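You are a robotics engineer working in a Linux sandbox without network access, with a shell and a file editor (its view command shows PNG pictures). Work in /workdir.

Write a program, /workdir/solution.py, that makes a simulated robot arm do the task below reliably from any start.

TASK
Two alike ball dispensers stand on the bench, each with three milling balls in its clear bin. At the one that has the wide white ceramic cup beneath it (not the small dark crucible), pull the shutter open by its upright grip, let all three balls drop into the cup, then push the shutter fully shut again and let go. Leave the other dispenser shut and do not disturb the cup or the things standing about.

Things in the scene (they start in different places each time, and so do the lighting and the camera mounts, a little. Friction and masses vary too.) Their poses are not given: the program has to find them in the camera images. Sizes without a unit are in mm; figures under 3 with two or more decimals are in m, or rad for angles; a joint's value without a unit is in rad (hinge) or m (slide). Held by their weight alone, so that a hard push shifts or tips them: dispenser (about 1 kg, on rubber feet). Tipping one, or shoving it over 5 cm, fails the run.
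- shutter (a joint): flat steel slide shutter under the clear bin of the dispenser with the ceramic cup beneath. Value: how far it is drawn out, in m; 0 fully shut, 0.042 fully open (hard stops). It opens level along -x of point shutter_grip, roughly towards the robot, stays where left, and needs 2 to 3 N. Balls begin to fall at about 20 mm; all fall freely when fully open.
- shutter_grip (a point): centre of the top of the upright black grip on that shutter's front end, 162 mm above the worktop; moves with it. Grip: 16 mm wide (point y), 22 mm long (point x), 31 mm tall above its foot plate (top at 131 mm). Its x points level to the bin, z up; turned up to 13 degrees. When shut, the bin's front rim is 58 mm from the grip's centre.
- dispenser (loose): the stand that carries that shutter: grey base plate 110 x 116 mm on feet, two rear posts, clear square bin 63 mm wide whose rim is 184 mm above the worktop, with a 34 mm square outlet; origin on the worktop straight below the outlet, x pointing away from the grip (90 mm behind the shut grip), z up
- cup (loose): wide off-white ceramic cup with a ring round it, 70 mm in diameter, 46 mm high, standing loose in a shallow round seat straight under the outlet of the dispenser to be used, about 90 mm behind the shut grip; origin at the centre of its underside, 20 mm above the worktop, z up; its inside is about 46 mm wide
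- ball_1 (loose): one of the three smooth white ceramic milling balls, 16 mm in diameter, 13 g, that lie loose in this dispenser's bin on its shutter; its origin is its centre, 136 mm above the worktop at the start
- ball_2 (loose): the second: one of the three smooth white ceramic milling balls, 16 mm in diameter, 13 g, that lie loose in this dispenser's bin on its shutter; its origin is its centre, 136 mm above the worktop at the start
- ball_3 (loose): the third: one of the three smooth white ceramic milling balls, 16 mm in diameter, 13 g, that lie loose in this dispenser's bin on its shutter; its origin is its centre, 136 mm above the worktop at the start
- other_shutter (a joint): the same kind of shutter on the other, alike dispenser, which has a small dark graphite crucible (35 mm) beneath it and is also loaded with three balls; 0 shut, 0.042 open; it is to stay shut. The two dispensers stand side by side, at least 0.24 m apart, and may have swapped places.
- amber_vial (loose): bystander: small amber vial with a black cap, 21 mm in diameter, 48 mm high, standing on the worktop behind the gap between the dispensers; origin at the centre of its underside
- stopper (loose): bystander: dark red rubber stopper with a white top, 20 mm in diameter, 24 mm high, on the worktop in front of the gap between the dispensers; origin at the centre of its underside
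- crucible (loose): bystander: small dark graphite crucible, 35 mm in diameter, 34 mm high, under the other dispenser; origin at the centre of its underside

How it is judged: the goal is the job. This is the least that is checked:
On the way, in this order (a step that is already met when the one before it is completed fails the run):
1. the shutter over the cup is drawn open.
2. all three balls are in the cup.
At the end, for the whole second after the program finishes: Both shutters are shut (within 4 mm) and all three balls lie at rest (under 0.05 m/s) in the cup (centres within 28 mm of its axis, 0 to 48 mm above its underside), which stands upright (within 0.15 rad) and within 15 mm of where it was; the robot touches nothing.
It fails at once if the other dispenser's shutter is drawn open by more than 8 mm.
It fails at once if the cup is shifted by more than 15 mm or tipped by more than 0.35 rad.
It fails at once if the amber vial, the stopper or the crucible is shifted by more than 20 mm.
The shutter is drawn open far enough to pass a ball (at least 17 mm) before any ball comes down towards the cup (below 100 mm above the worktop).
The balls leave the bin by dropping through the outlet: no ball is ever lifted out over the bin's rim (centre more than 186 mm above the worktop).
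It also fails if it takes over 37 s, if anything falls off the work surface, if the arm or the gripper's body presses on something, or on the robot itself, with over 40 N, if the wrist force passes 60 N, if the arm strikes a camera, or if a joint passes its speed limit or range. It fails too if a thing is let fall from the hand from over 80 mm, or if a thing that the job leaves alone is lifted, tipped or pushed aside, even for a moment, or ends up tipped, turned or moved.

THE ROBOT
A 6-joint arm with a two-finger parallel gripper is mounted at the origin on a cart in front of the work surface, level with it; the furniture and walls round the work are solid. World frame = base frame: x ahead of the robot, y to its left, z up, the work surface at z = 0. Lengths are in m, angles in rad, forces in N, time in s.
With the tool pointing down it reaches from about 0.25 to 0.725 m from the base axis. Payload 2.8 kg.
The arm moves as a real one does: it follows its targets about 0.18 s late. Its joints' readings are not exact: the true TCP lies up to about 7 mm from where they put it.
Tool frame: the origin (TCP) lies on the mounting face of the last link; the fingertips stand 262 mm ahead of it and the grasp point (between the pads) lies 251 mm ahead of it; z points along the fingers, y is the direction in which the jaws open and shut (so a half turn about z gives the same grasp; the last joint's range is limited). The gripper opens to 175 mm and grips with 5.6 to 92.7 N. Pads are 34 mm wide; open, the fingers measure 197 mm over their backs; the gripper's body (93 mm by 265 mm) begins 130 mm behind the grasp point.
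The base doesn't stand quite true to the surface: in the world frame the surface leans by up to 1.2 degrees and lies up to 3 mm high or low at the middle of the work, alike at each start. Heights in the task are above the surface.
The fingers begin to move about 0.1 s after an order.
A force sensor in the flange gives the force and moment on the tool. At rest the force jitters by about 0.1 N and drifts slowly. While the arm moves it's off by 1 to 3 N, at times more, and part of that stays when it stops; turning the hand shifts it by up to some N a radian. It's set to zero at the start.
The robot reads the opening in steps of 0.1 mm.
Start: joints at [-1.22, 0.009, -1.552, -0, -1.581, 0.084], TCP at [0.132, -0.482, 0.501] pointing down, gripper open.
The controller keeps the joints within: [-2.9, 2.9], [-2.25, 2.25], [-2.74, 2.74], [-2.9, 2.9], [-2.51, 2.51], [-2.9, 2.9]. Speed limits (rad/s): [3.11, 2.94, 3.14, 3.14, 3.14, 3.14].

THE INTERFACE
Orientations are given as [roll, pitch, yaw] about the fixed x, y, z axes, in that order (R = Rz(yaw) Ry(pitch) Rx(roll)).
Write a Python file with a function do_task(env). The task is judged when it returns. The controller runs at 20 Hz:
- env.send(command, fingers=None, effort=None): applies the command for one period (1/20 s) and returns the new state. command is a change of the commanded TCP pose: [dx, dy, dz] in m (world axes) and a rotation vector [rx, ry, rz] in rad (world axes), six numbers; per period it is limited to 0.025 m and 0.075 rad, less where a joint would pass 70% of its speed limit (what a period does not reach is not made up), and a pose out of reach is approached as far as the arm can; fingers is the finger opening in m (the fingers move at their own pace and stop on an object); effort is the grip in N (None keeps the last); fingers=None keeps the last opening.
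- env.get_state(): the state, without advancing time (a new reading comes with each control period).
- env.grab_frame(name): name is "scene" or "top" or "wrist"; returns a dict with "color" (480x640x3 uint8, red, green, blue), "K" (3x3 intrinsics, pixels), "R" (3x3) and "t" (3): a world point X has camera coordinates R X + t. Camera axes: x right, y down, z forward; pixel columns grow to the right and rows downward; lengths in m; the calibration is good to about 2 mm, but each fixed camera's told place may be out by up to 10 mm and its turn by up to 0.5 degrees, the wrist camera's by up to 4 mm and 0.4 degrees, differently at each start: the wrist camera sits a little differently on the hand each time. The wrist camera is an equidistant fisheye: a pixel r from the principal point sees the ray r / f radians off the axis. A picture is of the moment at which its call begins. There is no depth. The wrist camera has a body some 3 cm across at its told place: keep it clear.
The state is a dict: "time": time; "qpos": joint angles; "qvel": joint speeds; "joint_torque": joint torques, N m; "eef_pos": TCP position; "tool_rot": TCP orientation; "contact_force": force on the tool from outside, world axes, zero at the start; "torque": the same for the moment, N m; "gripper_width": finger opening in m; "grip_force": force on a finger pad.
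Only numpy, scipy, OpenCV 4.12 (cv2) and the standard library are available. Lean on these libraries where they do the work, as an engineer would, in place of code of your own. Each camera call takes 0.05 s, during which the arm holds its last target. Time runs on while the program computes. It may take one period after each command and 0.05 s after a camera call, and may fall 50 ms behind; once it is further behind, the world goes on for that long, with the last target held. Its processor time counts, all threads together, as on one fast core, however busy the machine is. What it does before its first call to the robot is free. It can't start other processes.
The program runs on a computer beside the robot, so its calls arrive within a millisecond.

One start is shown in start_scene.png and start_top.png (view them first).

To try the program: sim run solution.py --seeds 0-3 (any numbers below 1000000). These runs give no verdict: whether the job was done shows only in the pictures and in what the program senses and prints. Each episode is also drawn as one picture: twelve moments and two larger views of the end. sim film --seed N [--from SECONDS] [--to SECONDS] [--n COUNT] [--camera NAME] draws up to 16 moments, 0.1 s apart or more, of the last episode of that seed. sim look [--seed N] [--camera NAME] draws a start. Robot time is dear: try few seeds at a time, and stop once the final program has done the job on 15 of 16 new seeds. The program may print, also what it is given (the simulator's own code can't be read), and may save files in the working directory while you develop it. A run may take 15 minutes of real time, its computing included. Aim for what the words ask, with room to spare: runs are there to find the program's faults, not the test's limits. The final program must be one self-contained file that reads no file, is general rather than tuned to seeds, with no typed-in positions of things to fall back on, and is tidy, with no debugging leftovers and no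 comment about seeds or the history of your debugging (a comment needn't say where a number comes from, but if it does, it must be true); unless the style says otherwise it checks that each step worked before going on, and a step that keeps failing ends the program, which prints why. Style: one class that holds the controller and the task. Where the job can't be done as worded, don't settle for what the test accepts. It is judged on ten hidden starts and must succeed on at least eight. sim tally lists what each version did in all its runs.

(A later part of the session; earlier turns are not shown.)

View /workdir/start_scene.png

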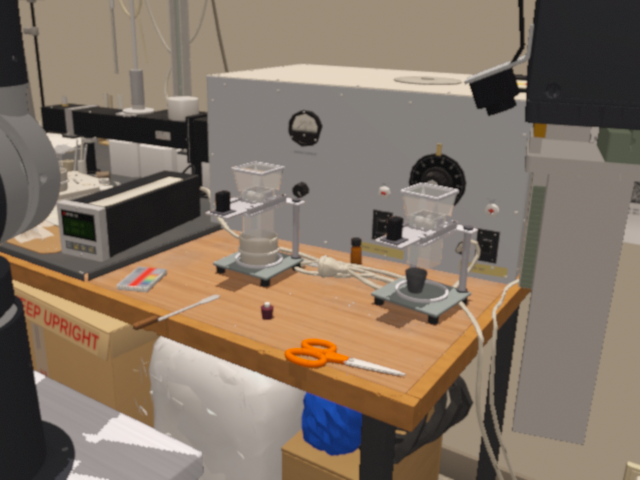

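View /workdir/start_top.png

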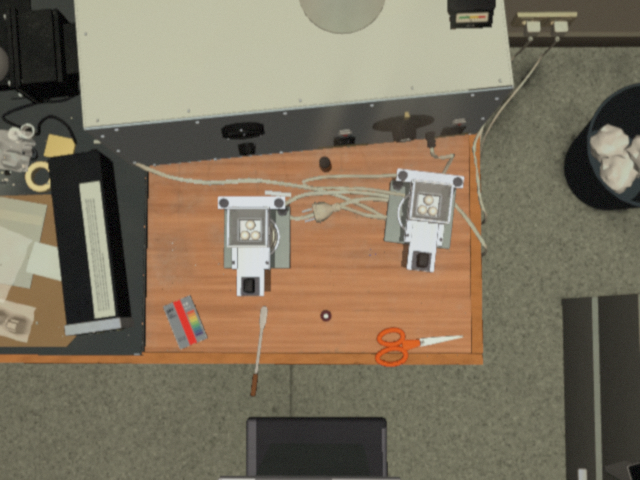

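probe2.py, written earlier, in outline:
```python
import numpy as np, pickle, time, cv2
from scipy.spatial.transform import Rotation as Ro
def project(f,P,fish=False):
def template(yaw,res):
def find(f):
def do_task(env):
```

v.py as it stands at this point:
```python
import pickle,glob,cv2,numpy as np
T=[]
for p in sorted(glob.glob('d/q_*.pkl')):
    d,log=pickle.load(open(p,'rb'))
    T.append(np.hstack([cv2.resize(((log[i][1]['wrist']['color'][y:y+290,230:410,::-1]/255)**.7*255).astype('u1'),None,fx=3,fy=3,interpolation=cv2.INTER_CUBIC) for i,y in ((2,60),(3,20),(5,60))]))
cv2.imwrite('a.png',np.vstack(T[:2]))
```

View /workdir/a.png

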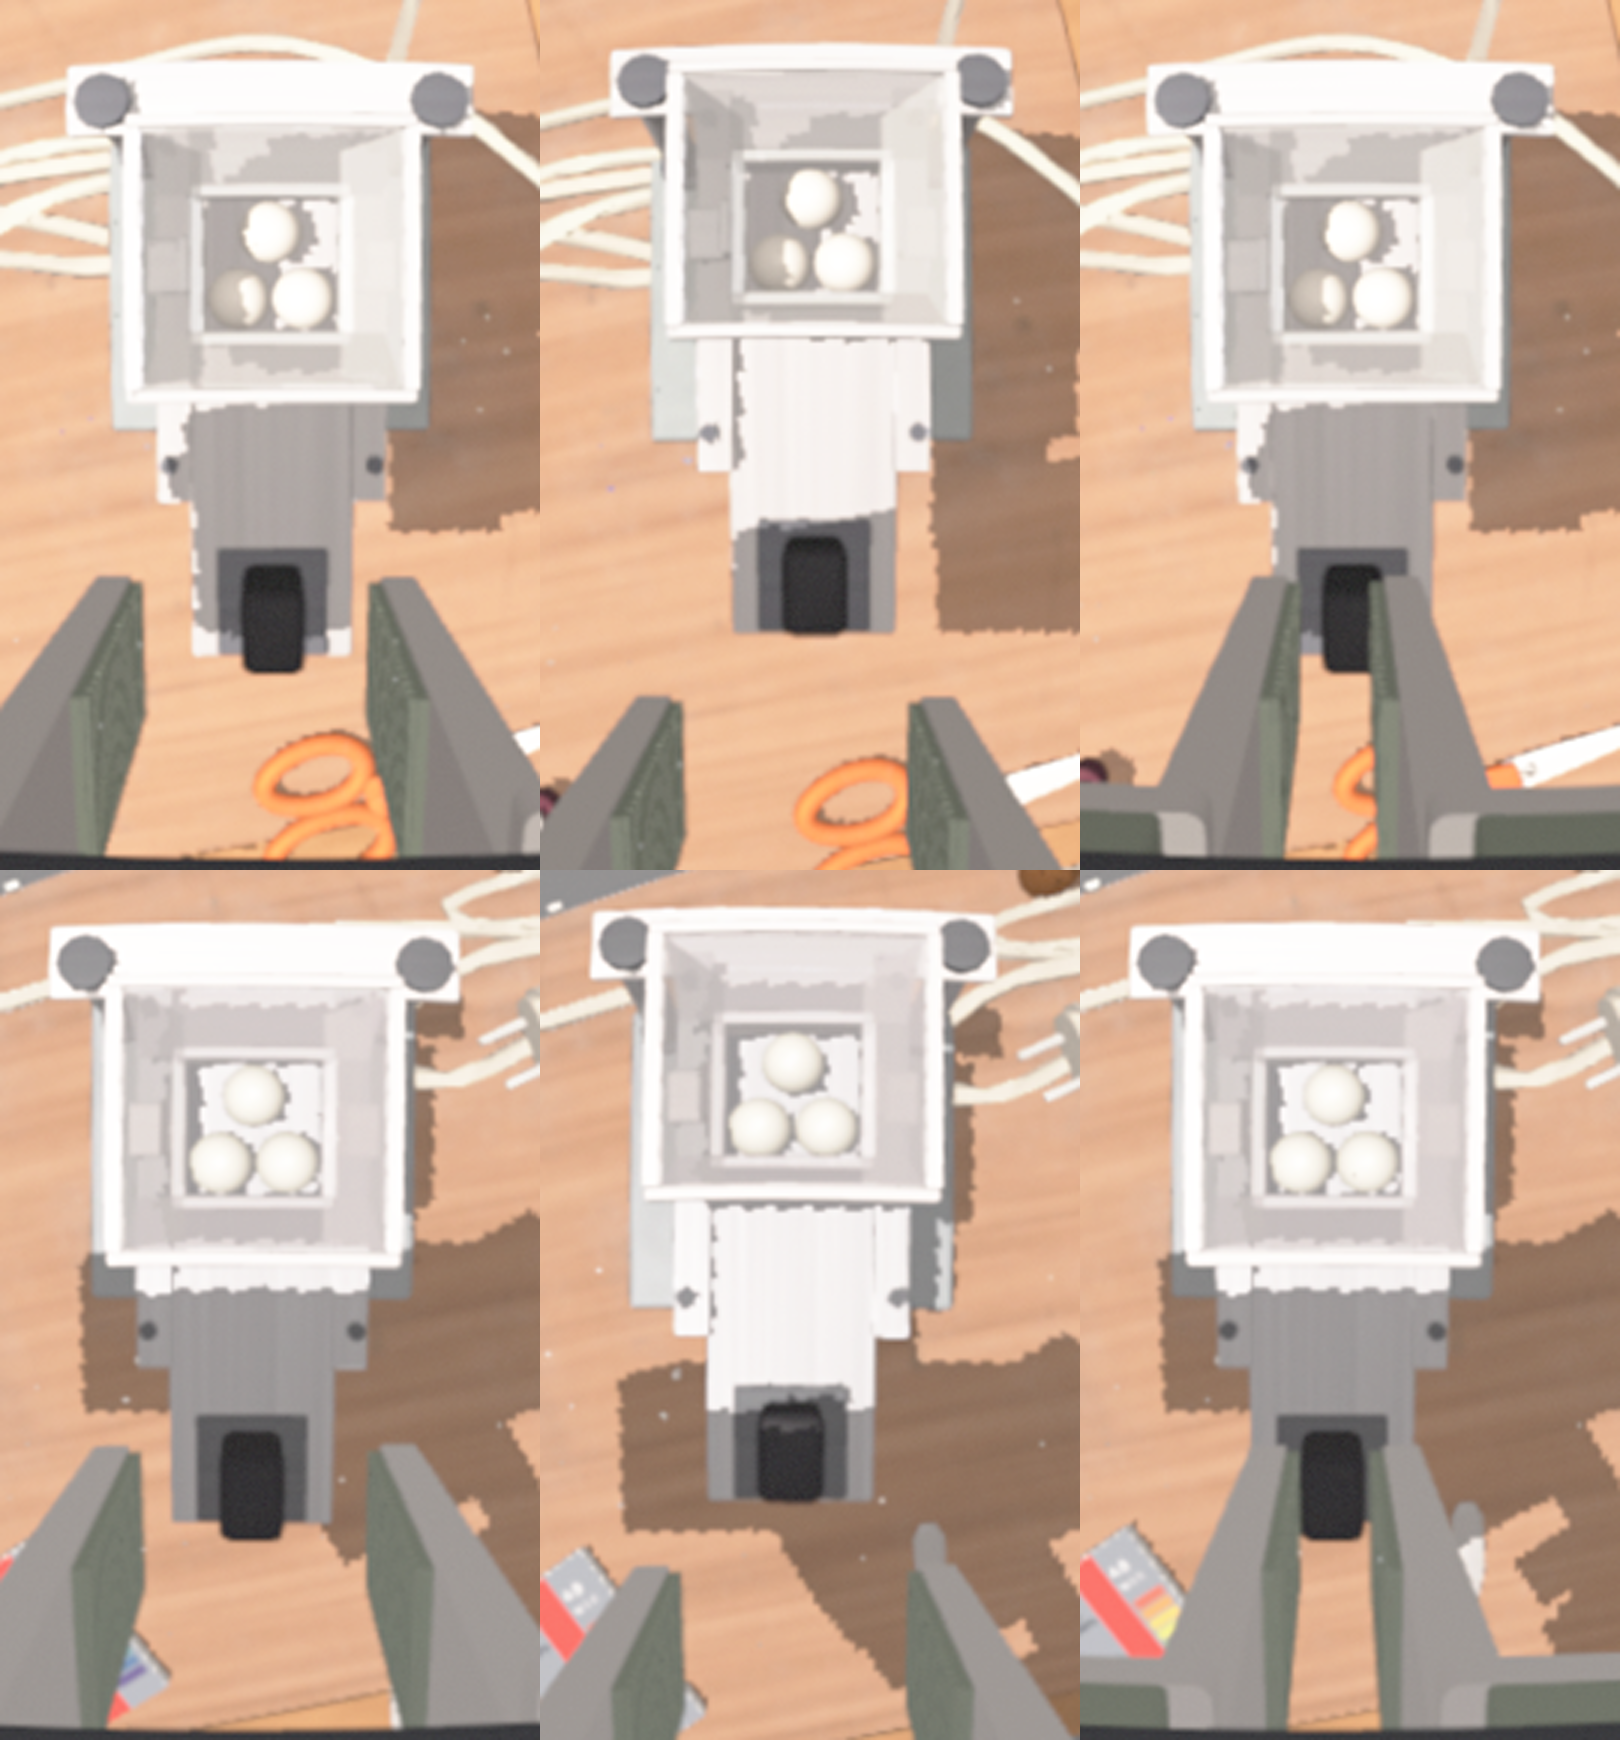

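```bash
cd /workdir; cat > cal.py <<'E'
import pickle,glob,cv2,numpy as np
from scipy.spatial.transform import Rotation as Ro
from scipy.optimize import minimize,least_squares
from scipy.ndimage import map_coordinates
from probe2 import project
def ray(f,uv):
    n=(np.array(uv)-f['K'][:2,2])/f['K'][0,0]; a=np.linalg.norm(n); d=np.r_[n/a*np.sin(a),np.cos(a)]
    return -f['R'].T@f['t'],f['R'].T@d
def samp(im,uv): return map_coordinates(im,[uv[...,1],uv[...,0]],order=1,mode='nearest')
def logim(f): return cv2.GaussianBlur(np.log(f['color'].mean(2).astype('f4')+10),(0,0),.7)
if __name__=='__main__':
  T=[]
  for p in sorted(glob.glob('d/q_*.pkl')):
    d,log=pickle.load(open(p,'rb')); x,y,a,_=d[0]; R=Ro.from_euler('z',a).as_matrix()
    row=[]
    for i,z in ((2,.131),(3,.131),(2,.162),(3,.162)):
        f=log[i][1]['wrist']; Y,X=np.meshgrid(.07-np.arange(420)/3000,.08-np.arange(630)/3000)
        P=np.stack([X,Y,X*0+z],-1)@R.T+[x,y,0]
        row.append(cv2.remap(((f['color']/255)**.7*255).astype('u1'),project(f,P,True).astype('f4'),None,cv2.INTER_CUBIC)[...,::-1])
    T.append(np.hstack(row))
  cv2.imwrite('a.png',np.vstack(T[1:]))
  T=[]
  for p in sorted(glob.glob('d/q_*.pkl')):
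    d,log=pickle.load(open(p,'rb')); s,fr=log[3]; f=fr['wrist']; Rt=Ro.from_euler('xyz',s['tool_rot']).as_matrix(); w=s['gripper_width']/2
    im=cv2.resize(f['color'][230:350,220:420,::-1],None,fx=6,fy=6,interpolation=cv2.INTER_CUBIC)
    for sg in(1,-1):
        for q in ([.017,w,.262],[-.017,w,.262],[.017,w+.011,.262],[-.017,w,.22],[.017,w,.22]):
            u=project(f,Rt@(np.array(q)*[1,sg,1])+s['eef_pos'],True); cv2.circle(im,tuple(((u-[220,230]+.5)*6).astype(int)),3,(0,0,255),-1)
    T.append(im)
  cv2.imwrite('b.png',np.vstack(T))
E
python3 cal.py
```

View /workdir/a.png

View /workdir/b.png

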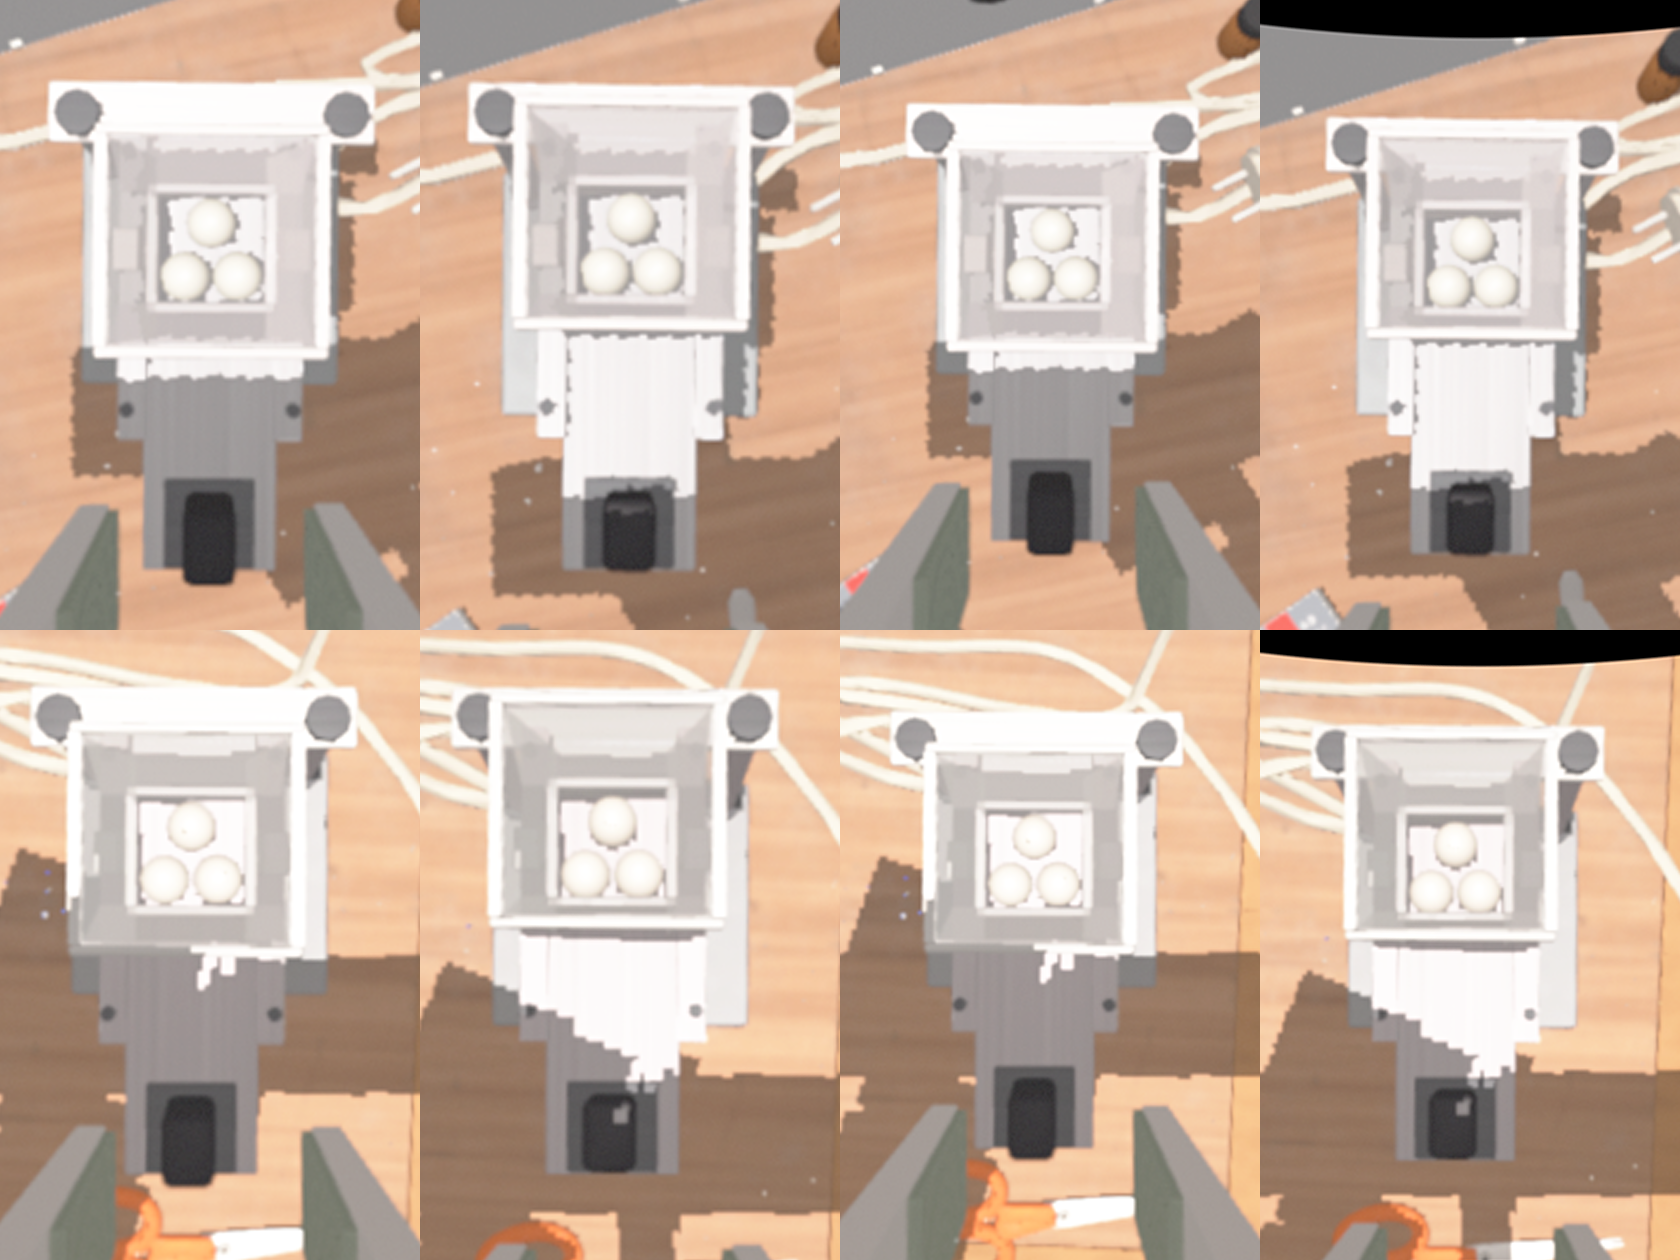

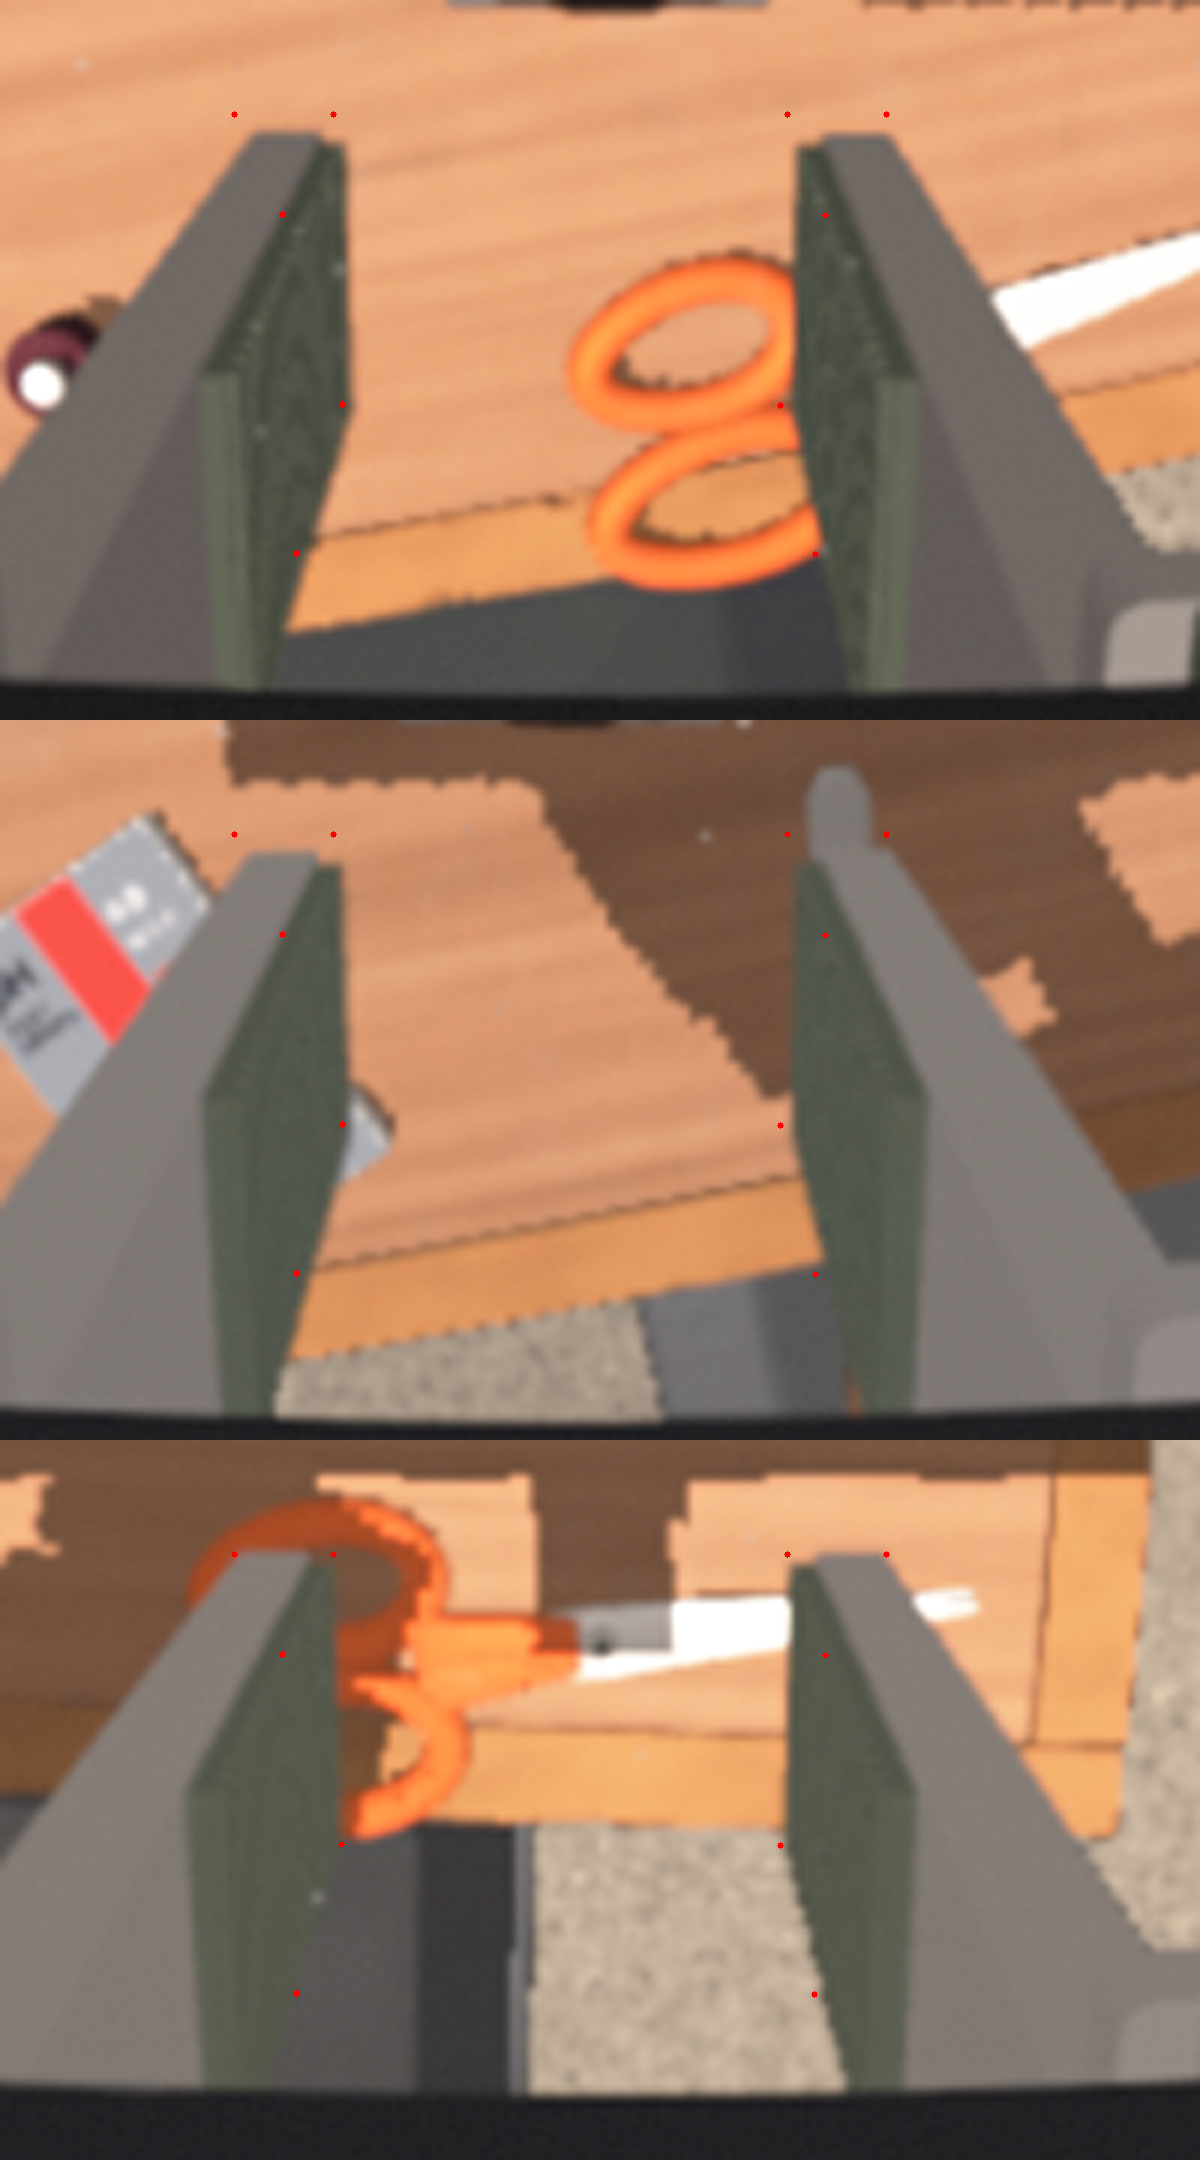

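```bash
cd /workdir; cat > solution.py <<'E'
"""Empty the ball dispenser that stands over the ceramic cup, then shut it again.

The top camera finds both dispensers and the scene camera tells cup from crucible.
The wrist camera, calibrated on the fingertips, then fits an edge model of the
dispenser, which gives the grip's pose and how far the shutter is drawn out.
"""
import cv2
import numpy as np
from scipy.ndimage import map_coordinates, median_filter
from scipy.optimize import least_squares
from scipy.spatial.transform import Rotation

PERIOD = 0.05

# The dispenser in its own frame: origin on the worktop below the outlet, x away from the grip.
GRIP_X, GRIP_TOP, GRIP_HALF_LENGTH, GRIP_HALF_WIDTH = -0.090, 0.162, 0.011, 0.008
FOOT_TOP, FOOT_HALF = 0.131, 0.015
CAP, CAP_RADIUS = (0.0475, 0.045, 0.133), 0.0075
SCREW, SCREW_RADIUS = (-0.052, 0.028, 0.134), 0.0025
BALL_HEIGHT, BALL_RADIUS = 0.136, 0.008
TRAVEL = 0.042

# The hand in the tool frame.
TIP_Z, PAD_HALF_WIDTH = 0.262, 0.017
OPENING, GRIP_EFFORT = 0.050, 15.0


class TaskFailed(Exception):
    """A step did not work, so the job cannot go on."""


class DispenserTask:
    """Controller, perception and task sequence."""

    def __init__(self, env):
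        self.env = env
        self.state = env.get_state()
        self.target_pos = np.array(self.state["eef_pos"])
        self.target_rot = Rotation.from_euler("xyz", self.state["tool_rot"])
        self.camera_shift = np.zeros(3)

    # ---------------------------------------------------------------- images

    def grab(self, name):
        """Take a picture; the wrist camera's place is corrected by its calibration."""
        frame = dict(self.env.grab_frame(name), fisheye=name == "wrist")
        if frame["fisheye"]:
            frame["t"] = frame["t"] + self.camera_shift
        return frame

    @staticmethod
    def project(frame, points):
        """Pixel coordinates of world points."""
        cam = points @ frame["R"].T + frame["t"]
        if frame["fisheye"]:
            radius = np.hypot(cam[..., :1], cam[..., 1:2]) + 1e-12
            plane = cam[..., :2] * np.arctan2(radius, cam[..., 2:]) / radius
        else:
            plane = cam[..., :2] / cam[..., 2:]
        return plane * np.diag(frame["K"])[:2] + frame["K"][:2, 2]

    @staticmethod
    def sample(image, pixels):
        return map_coordinates(image, [pixels[..., 1], pixels[..., 0]], order=1, mode="nearest")

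    @staticmethod
    def to_world(pose, points):
        """World coordinates of points on a dispenser with pose (x, y, z, yaw, ...)."""
        return np.asarray(points) @ Rotation.from_euler("z", pose[3]).as_matrix().T + pose[:3]

    @staticmethod
    def segments(corners, count):
        """Cut a polyline into short directed segments, `count` to each side."""
        u = np.linspace(0, 1, count + 1)[:, None]
        lines = [np.add(a, u * np.subtract(b, a)) for a, b in zip(corners, corners[1:])]
        return np.concatenate([np.stack([p[:-1], p[1:]], axis=1) for p in lines])

    @staticmethod
    def mirrored(edges):
        """Edges together with their mirror images in y, the same side staying dark."""
        return np.concatenate([edges, edges[:, ::-1] * [1, -1, 1]])

    @staticmethod
    def centres_and_normals(pixels):
        """Midpoints of image segments and unit normals from their dark left to their light right."""
        along = pixels[:, 1] - pixels[:, 0]
        along /= np.linalg.norm(along, axis=1, keepdims=True)
        return pixels.mean(axis=1), np.stack([-along[:, 1], along[:, 0]], axis=1)

    def best_shift(self, image, pixels, reach):
        """The image shift, up to `reach` pixels, that lays the segments best on edges."""
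        centres, normals = self.centres_and_normals(pixels)
        steps = np.arange(-reach, reach + 0.1, 1.5)
        shifts = np.stack(np.meshgrid(steps, steps), axis=-1).reshape(-1, 1, 2)
        contrast = (self.sample(image, centres + shifts + 2 * normals)
                    - self.sample(image, centres + shifts - 2 * normals))
        return shifts[np.tanh(contrast / 0.3).sum(axis=1).argmax(), 0]

    def fit_edges(self, image, model, params, reach):
        """Fit `model` (params -> image segments) to the rising edges of an image.

        Returns the parameters and, for each segment, whether it lies on an edge.
        """
        shift = self.best_shift(image, model(params), reach)
        for search in (4.0, 2.5, 1.5, 1.5):
            centres, normals = self.centres_and_normals(model(params) + shift)
            offsets = np.arange(-search, search + 0.01, 0.1)
            probes = centres + offsets[:, None, None] * normals
            contrast = (self.sample(image, probes + 0.7 * normals)
                        - self.sample(image, probes - 0.7 * normals))
            found = centres + offsets[contrast.argmax(axis=0), None] * normals
            seen = contrast.max(axis=0) > 0.06

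            def misfit(p):
                return ((model(p).mean(axis=1) - found) * normals).sum(axis=1) * seen

            params = least_squares(misfit, params, x_scale=1e-3, max_nfev=15,
                                   loss="linear" if np.any(shift) else "cauchy", f_scale=0.4).x
            shift = 0.0
        return params, seen & (np.abs(misfit(params)) < 0.8)

    # ------------------------------------------------------------ perception

    @staticmethod
    def top_template(yaw, xs, ys):
        """The dispenser from above: +1 on bright steel, -1 on dark parts, 0 elsewhere."""
        X, Y = np.meshgrid(xs, ys, indexing="ij")
        x = np.cos(yaw) * X + np.sin(yaw) * Y
        y = np.abs(np.cos(yaw) * Y - np.sin(yaw) * X)
        from_cap = np.hypot(x - CAP[0], y - CAP[1])
        from_grip = np.maximum(np.abs(x - GRIP_X), y)
        rear_bar = (np.abs(x - CAP[0]) < 0.008) & (y < 0.053) & (from_cap > 0.009)
        shutter = (x > -0.104) & (x < -0.040) & (y < 0.021) & (from_grip > 0.016)
        dark = (from_cap < 0.006) | (from_grip < 0.013)
        return (rear_bar | shutter).astype(np.float32) - dark

    def find_dispensers(self, frame):
        """Rough poses (x, y, z, yaw, shutter) of both dispensers from the top camera."""
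        cell = 0.002
        xs, ys = np.arange(0.25, 0.85, cell), np.arange(-0.45, 0.45, cell)
        grid = np.stack(np.meshgrid(xs, ys, [FOOT_TOP], indexing="ij"), axis=-1)[:, :, 0]
        whiteness = frame["color"].min(axis=2).astype(np.float32)
        plan = self.sample(whiteness, self.project(frame, grid))
        txs, tys = np.arange(-0.116, 0.071, cell), np.arange(-0.080, 0.081, cell)
        yaws = np.radians(np.arange(-18, 19, 2))
        scores = []
        for yaw in yaws:
            template = self.top_template(yaw, txs, tys)
            scores.append(cv2.matchTemplate(plan, template, cv2.TM_CCOEFF_NORMED, mask=np.abs(template)))
        scores = np.nan_to_num(np.array(scores), posinf=0, neginf=0)
        poses = []
        for _ in range(2):
            k, i, j = np.unravel_index(scores.argmax(), scores.shape)
            if scores[k, i, j] < 0.75:
                raise TaskFailed("the top camera does not show two dispensers")
            poses.append(np.array([xs[i] - txs[0], ys[j] - tys[0], 0.0, yaws[k], 0.0]))
            scores[:, :, np.abs(ys[:scores.shape[2]] - ys[j]) < 0.15] = 0
        return poses

    def vessel_brightness(self, frame, pose):
        """Brightness of the darkest crucible-sized patch under a dispenser's outlet."""
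        right = frame["R"][0]
        across, up = np.meshgrid(np.arange(-0.030, 0.031, 0.002), np.arange(0.020, 0.065, 0.002))
        points = pose[:3] + across[..., None] * right + up[..., None] * [0, 0, 1]
        patch = self.sample(frame["color"].mean(axis=2), self.project(frame, points))
        return median_filter(patch, 13)[6:-6, 6:-6].min()

    def calibrate_on_fingers(self, frame):
        """Shift the wrist camera's told place so that the pads appear where they are."""
        y = self.state["gripper_width"] / 2
        inner = self.segments([(PAD_HALF_WIDTH - 0.003, y, TIP_Z), (-PAD_HALF_WIDTH, y, TIP_Z),
                               (-PAD_HALF_WIDTH, y, TIP_Z - 0.035)], 12)
        tip = self.segments([(PAD_HALF_WIDTH, y + 0.009, TIP_Z), (PAD_HALF_WIDTH, y + 0.003, TIP_Z)], 4)
        edges = self.mirrored(np.concatenate([inner, tip]))
        edges = edges @ Rotation.from_euler("xyz", self.state["tool_rot"]).as_matrix().T + self.state["eef_pos"]
        colour = np.log(cv2.GaussianBlur(frame["color"].astype(np.float32), (0, 0), 0.7) + 10)
        redness = colour[..., 0] - colour[..., 1]

        def model(shift):
            return self.project(dict(frame, t=frame["t"] + [*shift, 0]), edges)

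        shift, on_edge = self.fit_edges(redness, model, np.zeros(2), reach=9)
        return np.array([*shift, 0]), on_edge.mean()

    def dispenser_edges(self):
        """Edges seen from above, dark side on the left: those of the stand, those of the shutter."""
        angles = np.linspace(0, 2 * np.pi, 25)
        ring = np.stack([np.cos(angles), np.sin(angles), 0 * angles], axis=1)
        stand = np.concatenate([self.segments(CAP + CAP_RADIUS * ring, 1),
                                self.segments(SCREW + SCREW_RADIUS * ring[::2], 1)])
        f, gl, gw = FOOT_HALF, GRIP_HALF_LENGTH, GRIP_HALF_WIDTH
        shutter = np.concatenate([
            self.segments([(f, 0, FOOT_TOP), (f, f - 0.001, FOOT_TOP)], 8),
            self.segments([(f - 0.001, f, FOOT_TOP), (-f + 0.002, f, FOOT_TOP)], 10),
            self.segments([(gl - 0.003, gw, GRIP_TOP), (-gl + 0.003, gw, GRIP_TOP)], 8)])
        return self.mirrored(stand), self.mirrored(shutter) + [GRIP_X, 0, 0]

    def fit_dispenser(self, frame, pose, reach):
        """Refine a pose (x, y, z, yaw, shutter) in a wrist picture; also returns the fit's quality."""
        stand, shutter = self.dispenser_edges()
        image = np.log(cv2.GaussianBlur(frame["color"].mean(axis=2), (0, 0), 0.7) + 10)

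        def model(p):
            return self.project(frame, self.to_world(p, np.concatenate([stand, shutter - [p[4], 0, 0]])))

        pose, on_edge = self.fit_edges(image, model, pose, reach)
        return pose, (on_edge[:len(stand)].mean(), on_edge[len(stand):].mean())
E
cat > off.py <<'E'
import pickle,glob,cv2,numpy as np,time
from solution import *
np.set_printoptions(precision=2,suppress=True,linewidth=150)
class E:
    def __init__(s,st): s.st=st
    def get_state(s): return s.st
if __name__=='__main__':
  for p in sorted(glob.glob('d/p_*.pkl')):
    s,fr=pickle.load(open(p,'rb')); T=DispenserTask(E(s))
    P=T.find_dispensers(dict(fr['top'],fisheye=False)); print([(np.round(q[1],2),T.vessel_brightness(dict(fr['scene'],fisheye=False),q).round()) for q in P])
  for p in sorted(glob.glob('d/q_*.pkl')):
    d,log=pickle.load(open(p,'rb')); x,y,a,_=d[0]; print()
    for s,fr in log[1:5]:
        T=DispenserTask(E(s)); f=dict(fr['wrist'],fisheye=True); t=time.time()
        sh,q=T.calibrate_on_fingers(f); f['t']=f['t']+sh
        po,q2=T.fit_dispenser(f,np.array([x,y,0,a,0]),36)
        print(sh*1e3,round(q,2),po*1e3,np.array(q2),round(time.time()-t,2))
E
python3 off.py
```

```text
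[(np.float64(-0.17), np.float64(118.0)), (np.float64(0.15), np.float64(66.0))]
[(np.float64(0.09), np.float64(57.0)), (np.float64(-0.19), np.float64(129.0))]
[(np.float64(0.1), np.float64(145.0)), (np.float64(-0.15), np.float64(76.0))]
[(np.float64(-0.16), np.float64(63.0)), (np.float64(0.11), np.float64(139.0))]
[(np.float64(-0.15), np.float64(137.0)), (np.float64(0.14), np.float64(70.0))]
[(np.float64(-0.18), np.float64(121.0)), (np.float64(0.13), np.float64(53.0))]

[1.38 2.37 0.  ] 0.5 [ 595.6  -165.29   -8.08 -208.15    0.68] [0.92 0.96] 0.12
[0.83 2.42 0.  ] 0.41 [ 595.3  -165.43   -6.99 -206.52    0.44] [0.82 0.96] 0.12
[1.58 2.4  0.  ] 0.55 [ 596.02 -164.95   -6.91 -204.82    0.53] [0.51 0.98] 0.12
[ 0.98 -1.13  0.  ] 0.59 [ 591.46 -164.55   -5.24 -202.39    0.22] [0.75 0.75] 0.11

[1.65 1.2  0.  ] 0.46 [ 596.82  106.36   -5.31 -216.85    0.54] [0.96 1.  ] 0.11
[0.8  1.39 0.  ] 0.61 [ 596.63  105.24   -4.29 -216.67    0.44] [0.94 0.88] 0.1
[0.89 1.97 0.  ] 0.57 [ 598.08  104.87   -6.34 -217.69    5.27] [0.65 0.77] 0.12
[1.84 1.87 0.  ] 0.3 [ 597.06  105.95   -5.16 -211.66    0.67] [0.86 0.62] 0.1

[-0.03 -0.63  0.  ] 0.5 [ 565.19 -179.79   -4.25   29.85    0.42] [0.93 1.  ] 0.1
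[ 0.06 -0.6   0.  ] 0.5 [ 565.04 -179.86   -3.83   29.5     0.33] [0.86 1.  ] 0.1
[ 0.91 -0.53  0.  ] 0.46 [ 565.47 -179.4    -3.23   28.76    3.87] [0.57 0.88] 0.12
[ 0.01 -0.89  0.  ] 0.54 [ 564.55 -179.98   -3.07   34.55    0.26] [0.82 0.69] 0.1
```

```bash
cd /workdir; cat > v.py <<'E'
from off import *
class D(DispenserTask):
    def fit_edges(s,image,model,params,reach):
        p,ok=super().fit_edges(image,model,params,reach); s.dr.append((model(p).mean(1),ok)); s.im=image; return p,ok
R=[]
for p in sorted(glob.glob('d/q_*.pkl')):
    d,log=pickle.load(open(p,'rb')); x,y,a,_=d[0]; s,fr=log[2]
    T=D(E(s)); T.dr=[]; f=dict(fr['wrist'],fisheye=True)
    sh,q=T.calibrate_on_fingers(f); f['t']=f['t']+sh; red=T.im
    po,q2=T.fit_dispenser(f,np.array([x,y,0,a,0]),36)
    row=[]
    for im in (f['color'][...,::-1],cv2.cvtColor(np.clip(red*400+80,0,255).astype('u1'),cv2.COLOR_GRAY2BGR)):
      im=cv2.resize(im[230:340,250:390],None,fx=6,fy=6,interpolation=cv2.INTER_CUBIC)
      for c,ok in T.dr:
        for u,o in zip(c,ok): cv2.circle(im,tuple(((u-[250,230]+.5)*6).astype(int)),2,(0,255,0) if o else (0,0,255),-1)
      row.append(im)
    R.append(np.hstack(row))
cv2.imwrite('a.png',np.vstack(R))
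E
python3 v.py
```

View /workdir/a.png

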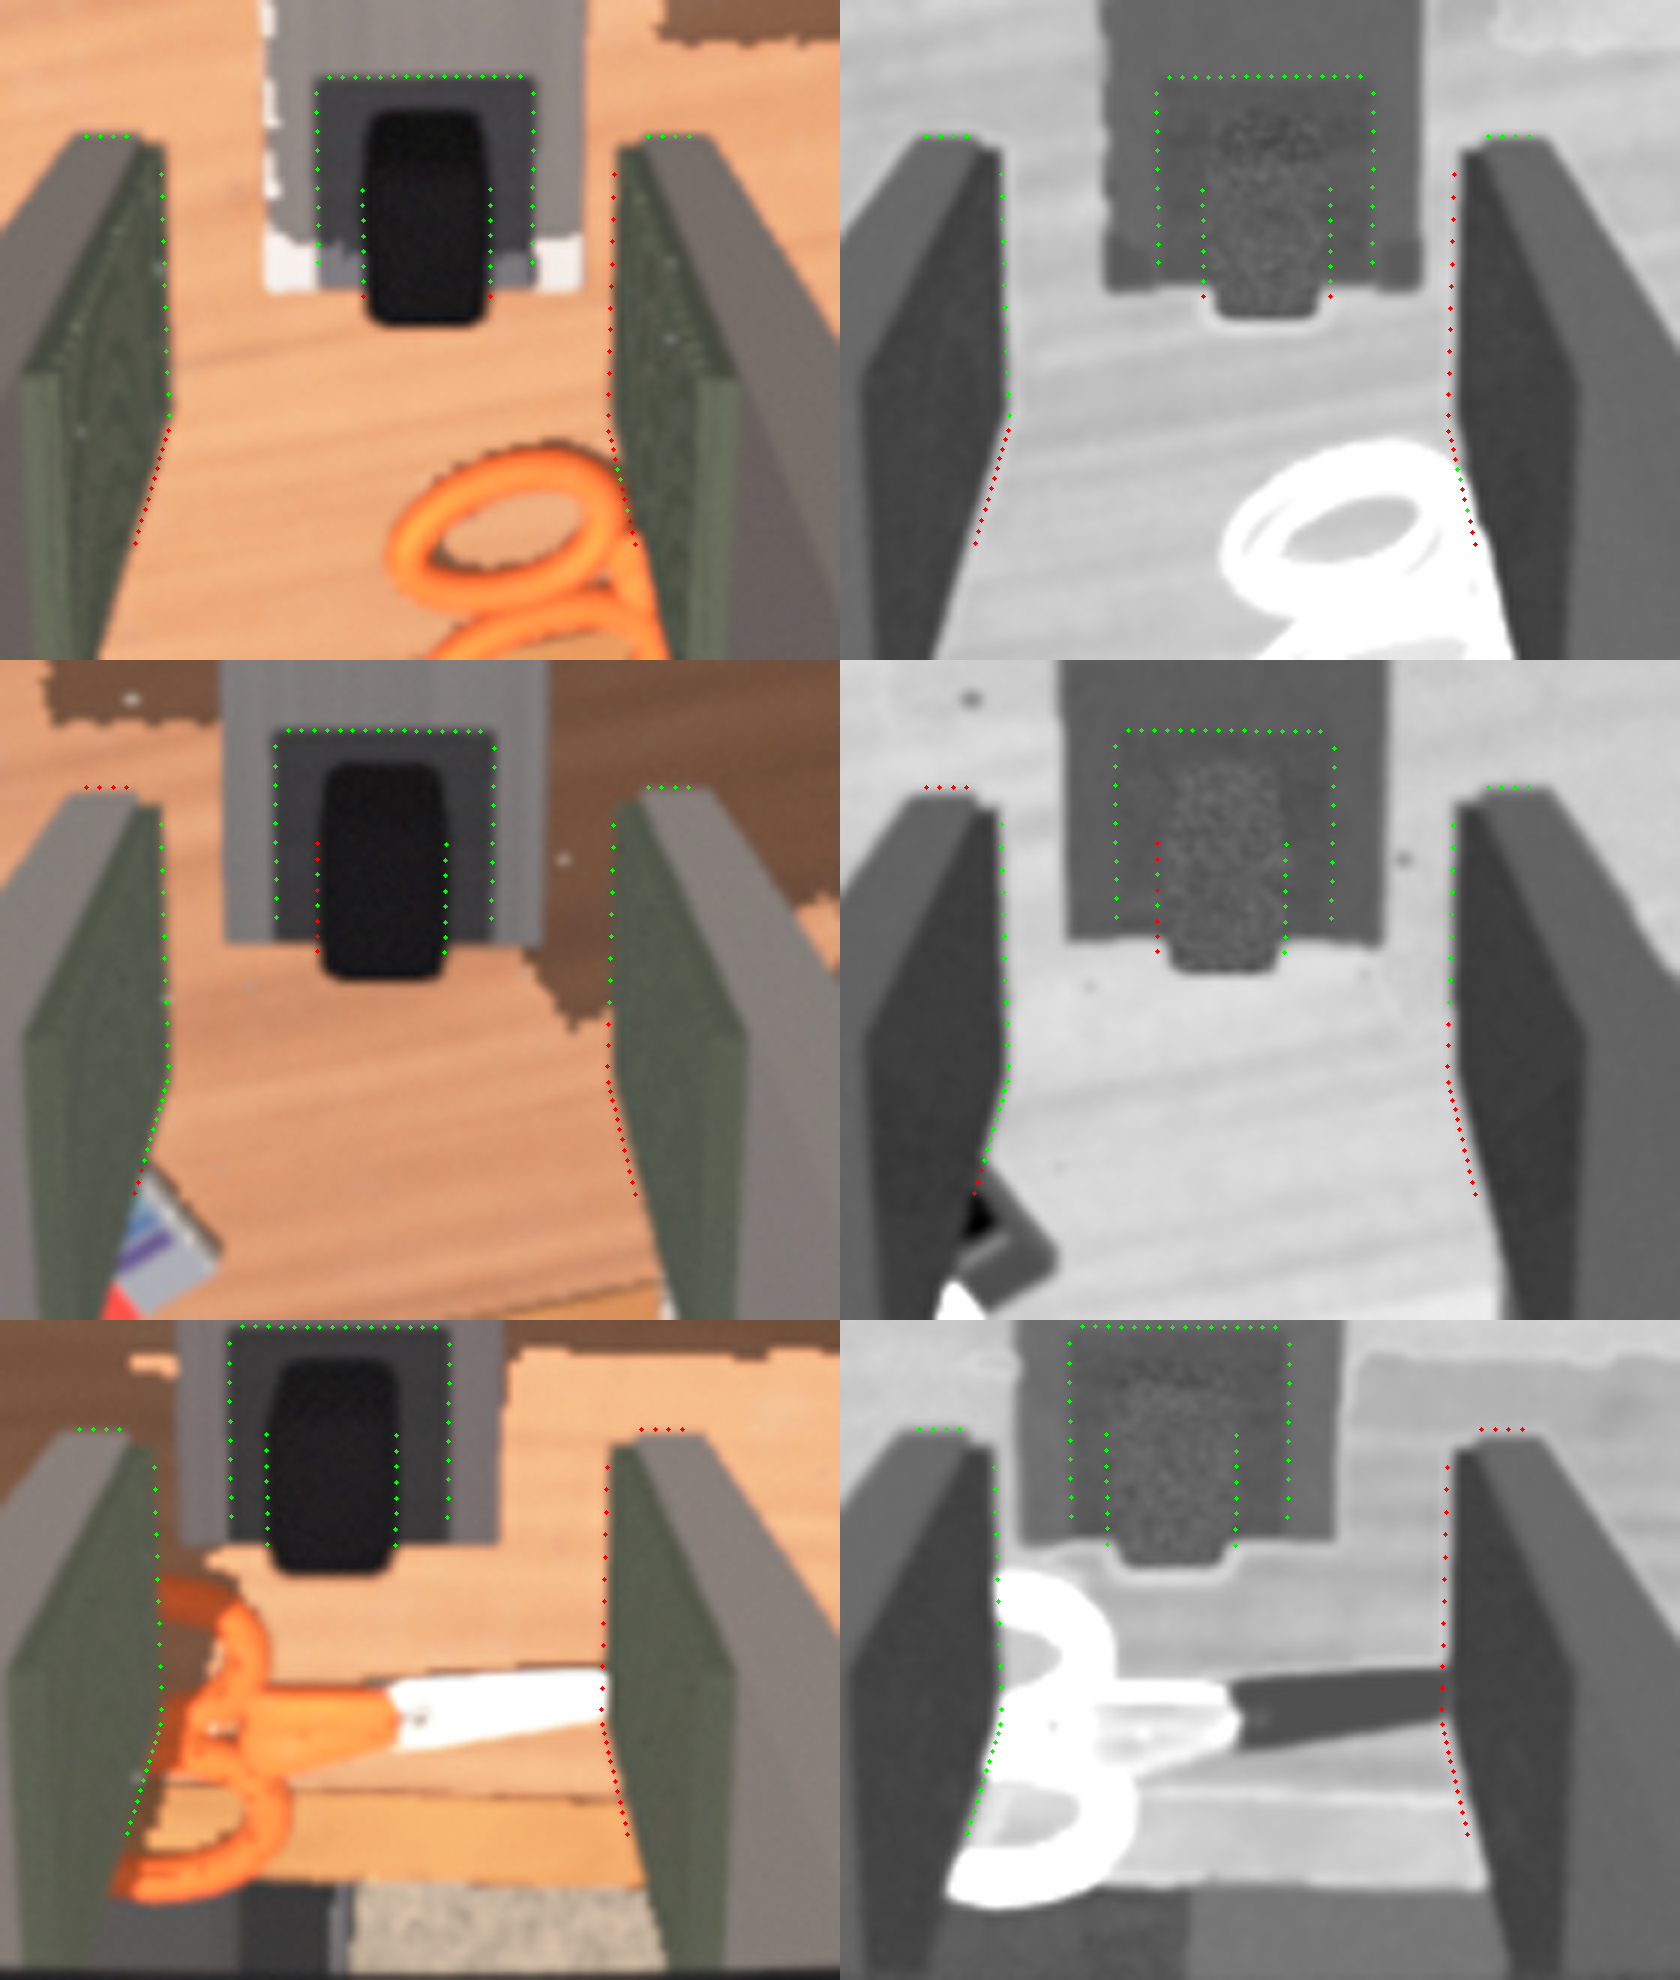

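```bash
cd /workdir; python3 - <<'E'
s=open('solution.py').read()
a=s.index('        edges = self.mirrored(np.concatenate([inner, tip]))'); b=s.index('    def dispenser_edges')
s=s[:a]+'''        tool = Rotation.from_euler("xyz", self.state["tool_rot"]).as_matrix()
        colour = cv2.GaussianBlur(frame["color"].astype(np.float32), (0, 0), 0.7)
        redness = (colour[..., 0] - colour[..., 1]) / 100  # green pads against brown wood

        def model(p):
            edges = self.mirrored(np.concatenate([inner + [0, p[2], 0], tip]))
            shifted = dict(frame, t=frame["t"] + [p[0], p[1], 0])
            return self.project(shifted, edges @ tool.T + self.state["eef_pos"])

        (right, down, _), on_edge = self.fit_edges(redness, model, np.zeros(3), reach=9)
        return np.array([right, down, 0]), on_edge.mean()

'''+s[b:]
open('solution.py','w').write(s)
E
python3 off.py | tail -15
```

```text

[0.95 2.04 0.  ] 0.93 [ 595.2  -165.64   -8.01 -208.26    0.66] [0.92 0.96] 0.11
[0.96 2.03 0.  ] 0.91 [ 594.95 -165.21   -6.87 -206.49    0.46] [0.82 0.96] 0.09
[1.13 2.01 0.  ] 0.98 [ 595.57 -165.31   -6.88 -204.78    0.52] [0.53 0.98] 0.08
[1.05 0.93 0.  ] 0.77 [ 593.45 -164.9    -5.67 -202.42    0.23] [0.74 0.75] 0.09

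[1.2  1.33 0.  ] 0.77 [ 596.85  105.9    -5.36 -216.86    0.55] [0.96 1.  ] 0.09
[1.18 1.45 0.  ] 0.91 [ 596.76  105.6    -4.24 -216.73    0.41] [0.93 0.88] 0.09
[1.18 1.67 0.  ] 0.77 [ 597.83  105.26   -6.11 -216.84    0.43] [0.61 0.98] 0.09
[1.19 1.73 0.  ] 0.61 [ 596.81  105.35   -5.13 -211.77    0.69] [0.88 0.62] 0.1

[ 0.3  -0.24  0.  ] 0.96 [ 565.56 -179.47   -4.34   29.74    0.42] [0.93 1.  ] 0.09
[ 0.35 -0.22  0.  ] 0.98 [ 565.39 -179.55   -3.84   29.53    0.31] [0.85 1.  ] 0.08
[ 0.38 -0.12  0.  ] 0.77 [ 565.89 -179.94   -3.27   28.67    3.88] [0.57 0.88] 0.11
[ 0.28 -0.54  0.  ] 0.82 [ 564.89 -179.7    -3.19   34.49    0.3 ] [0.83 0.69] 0.08
```

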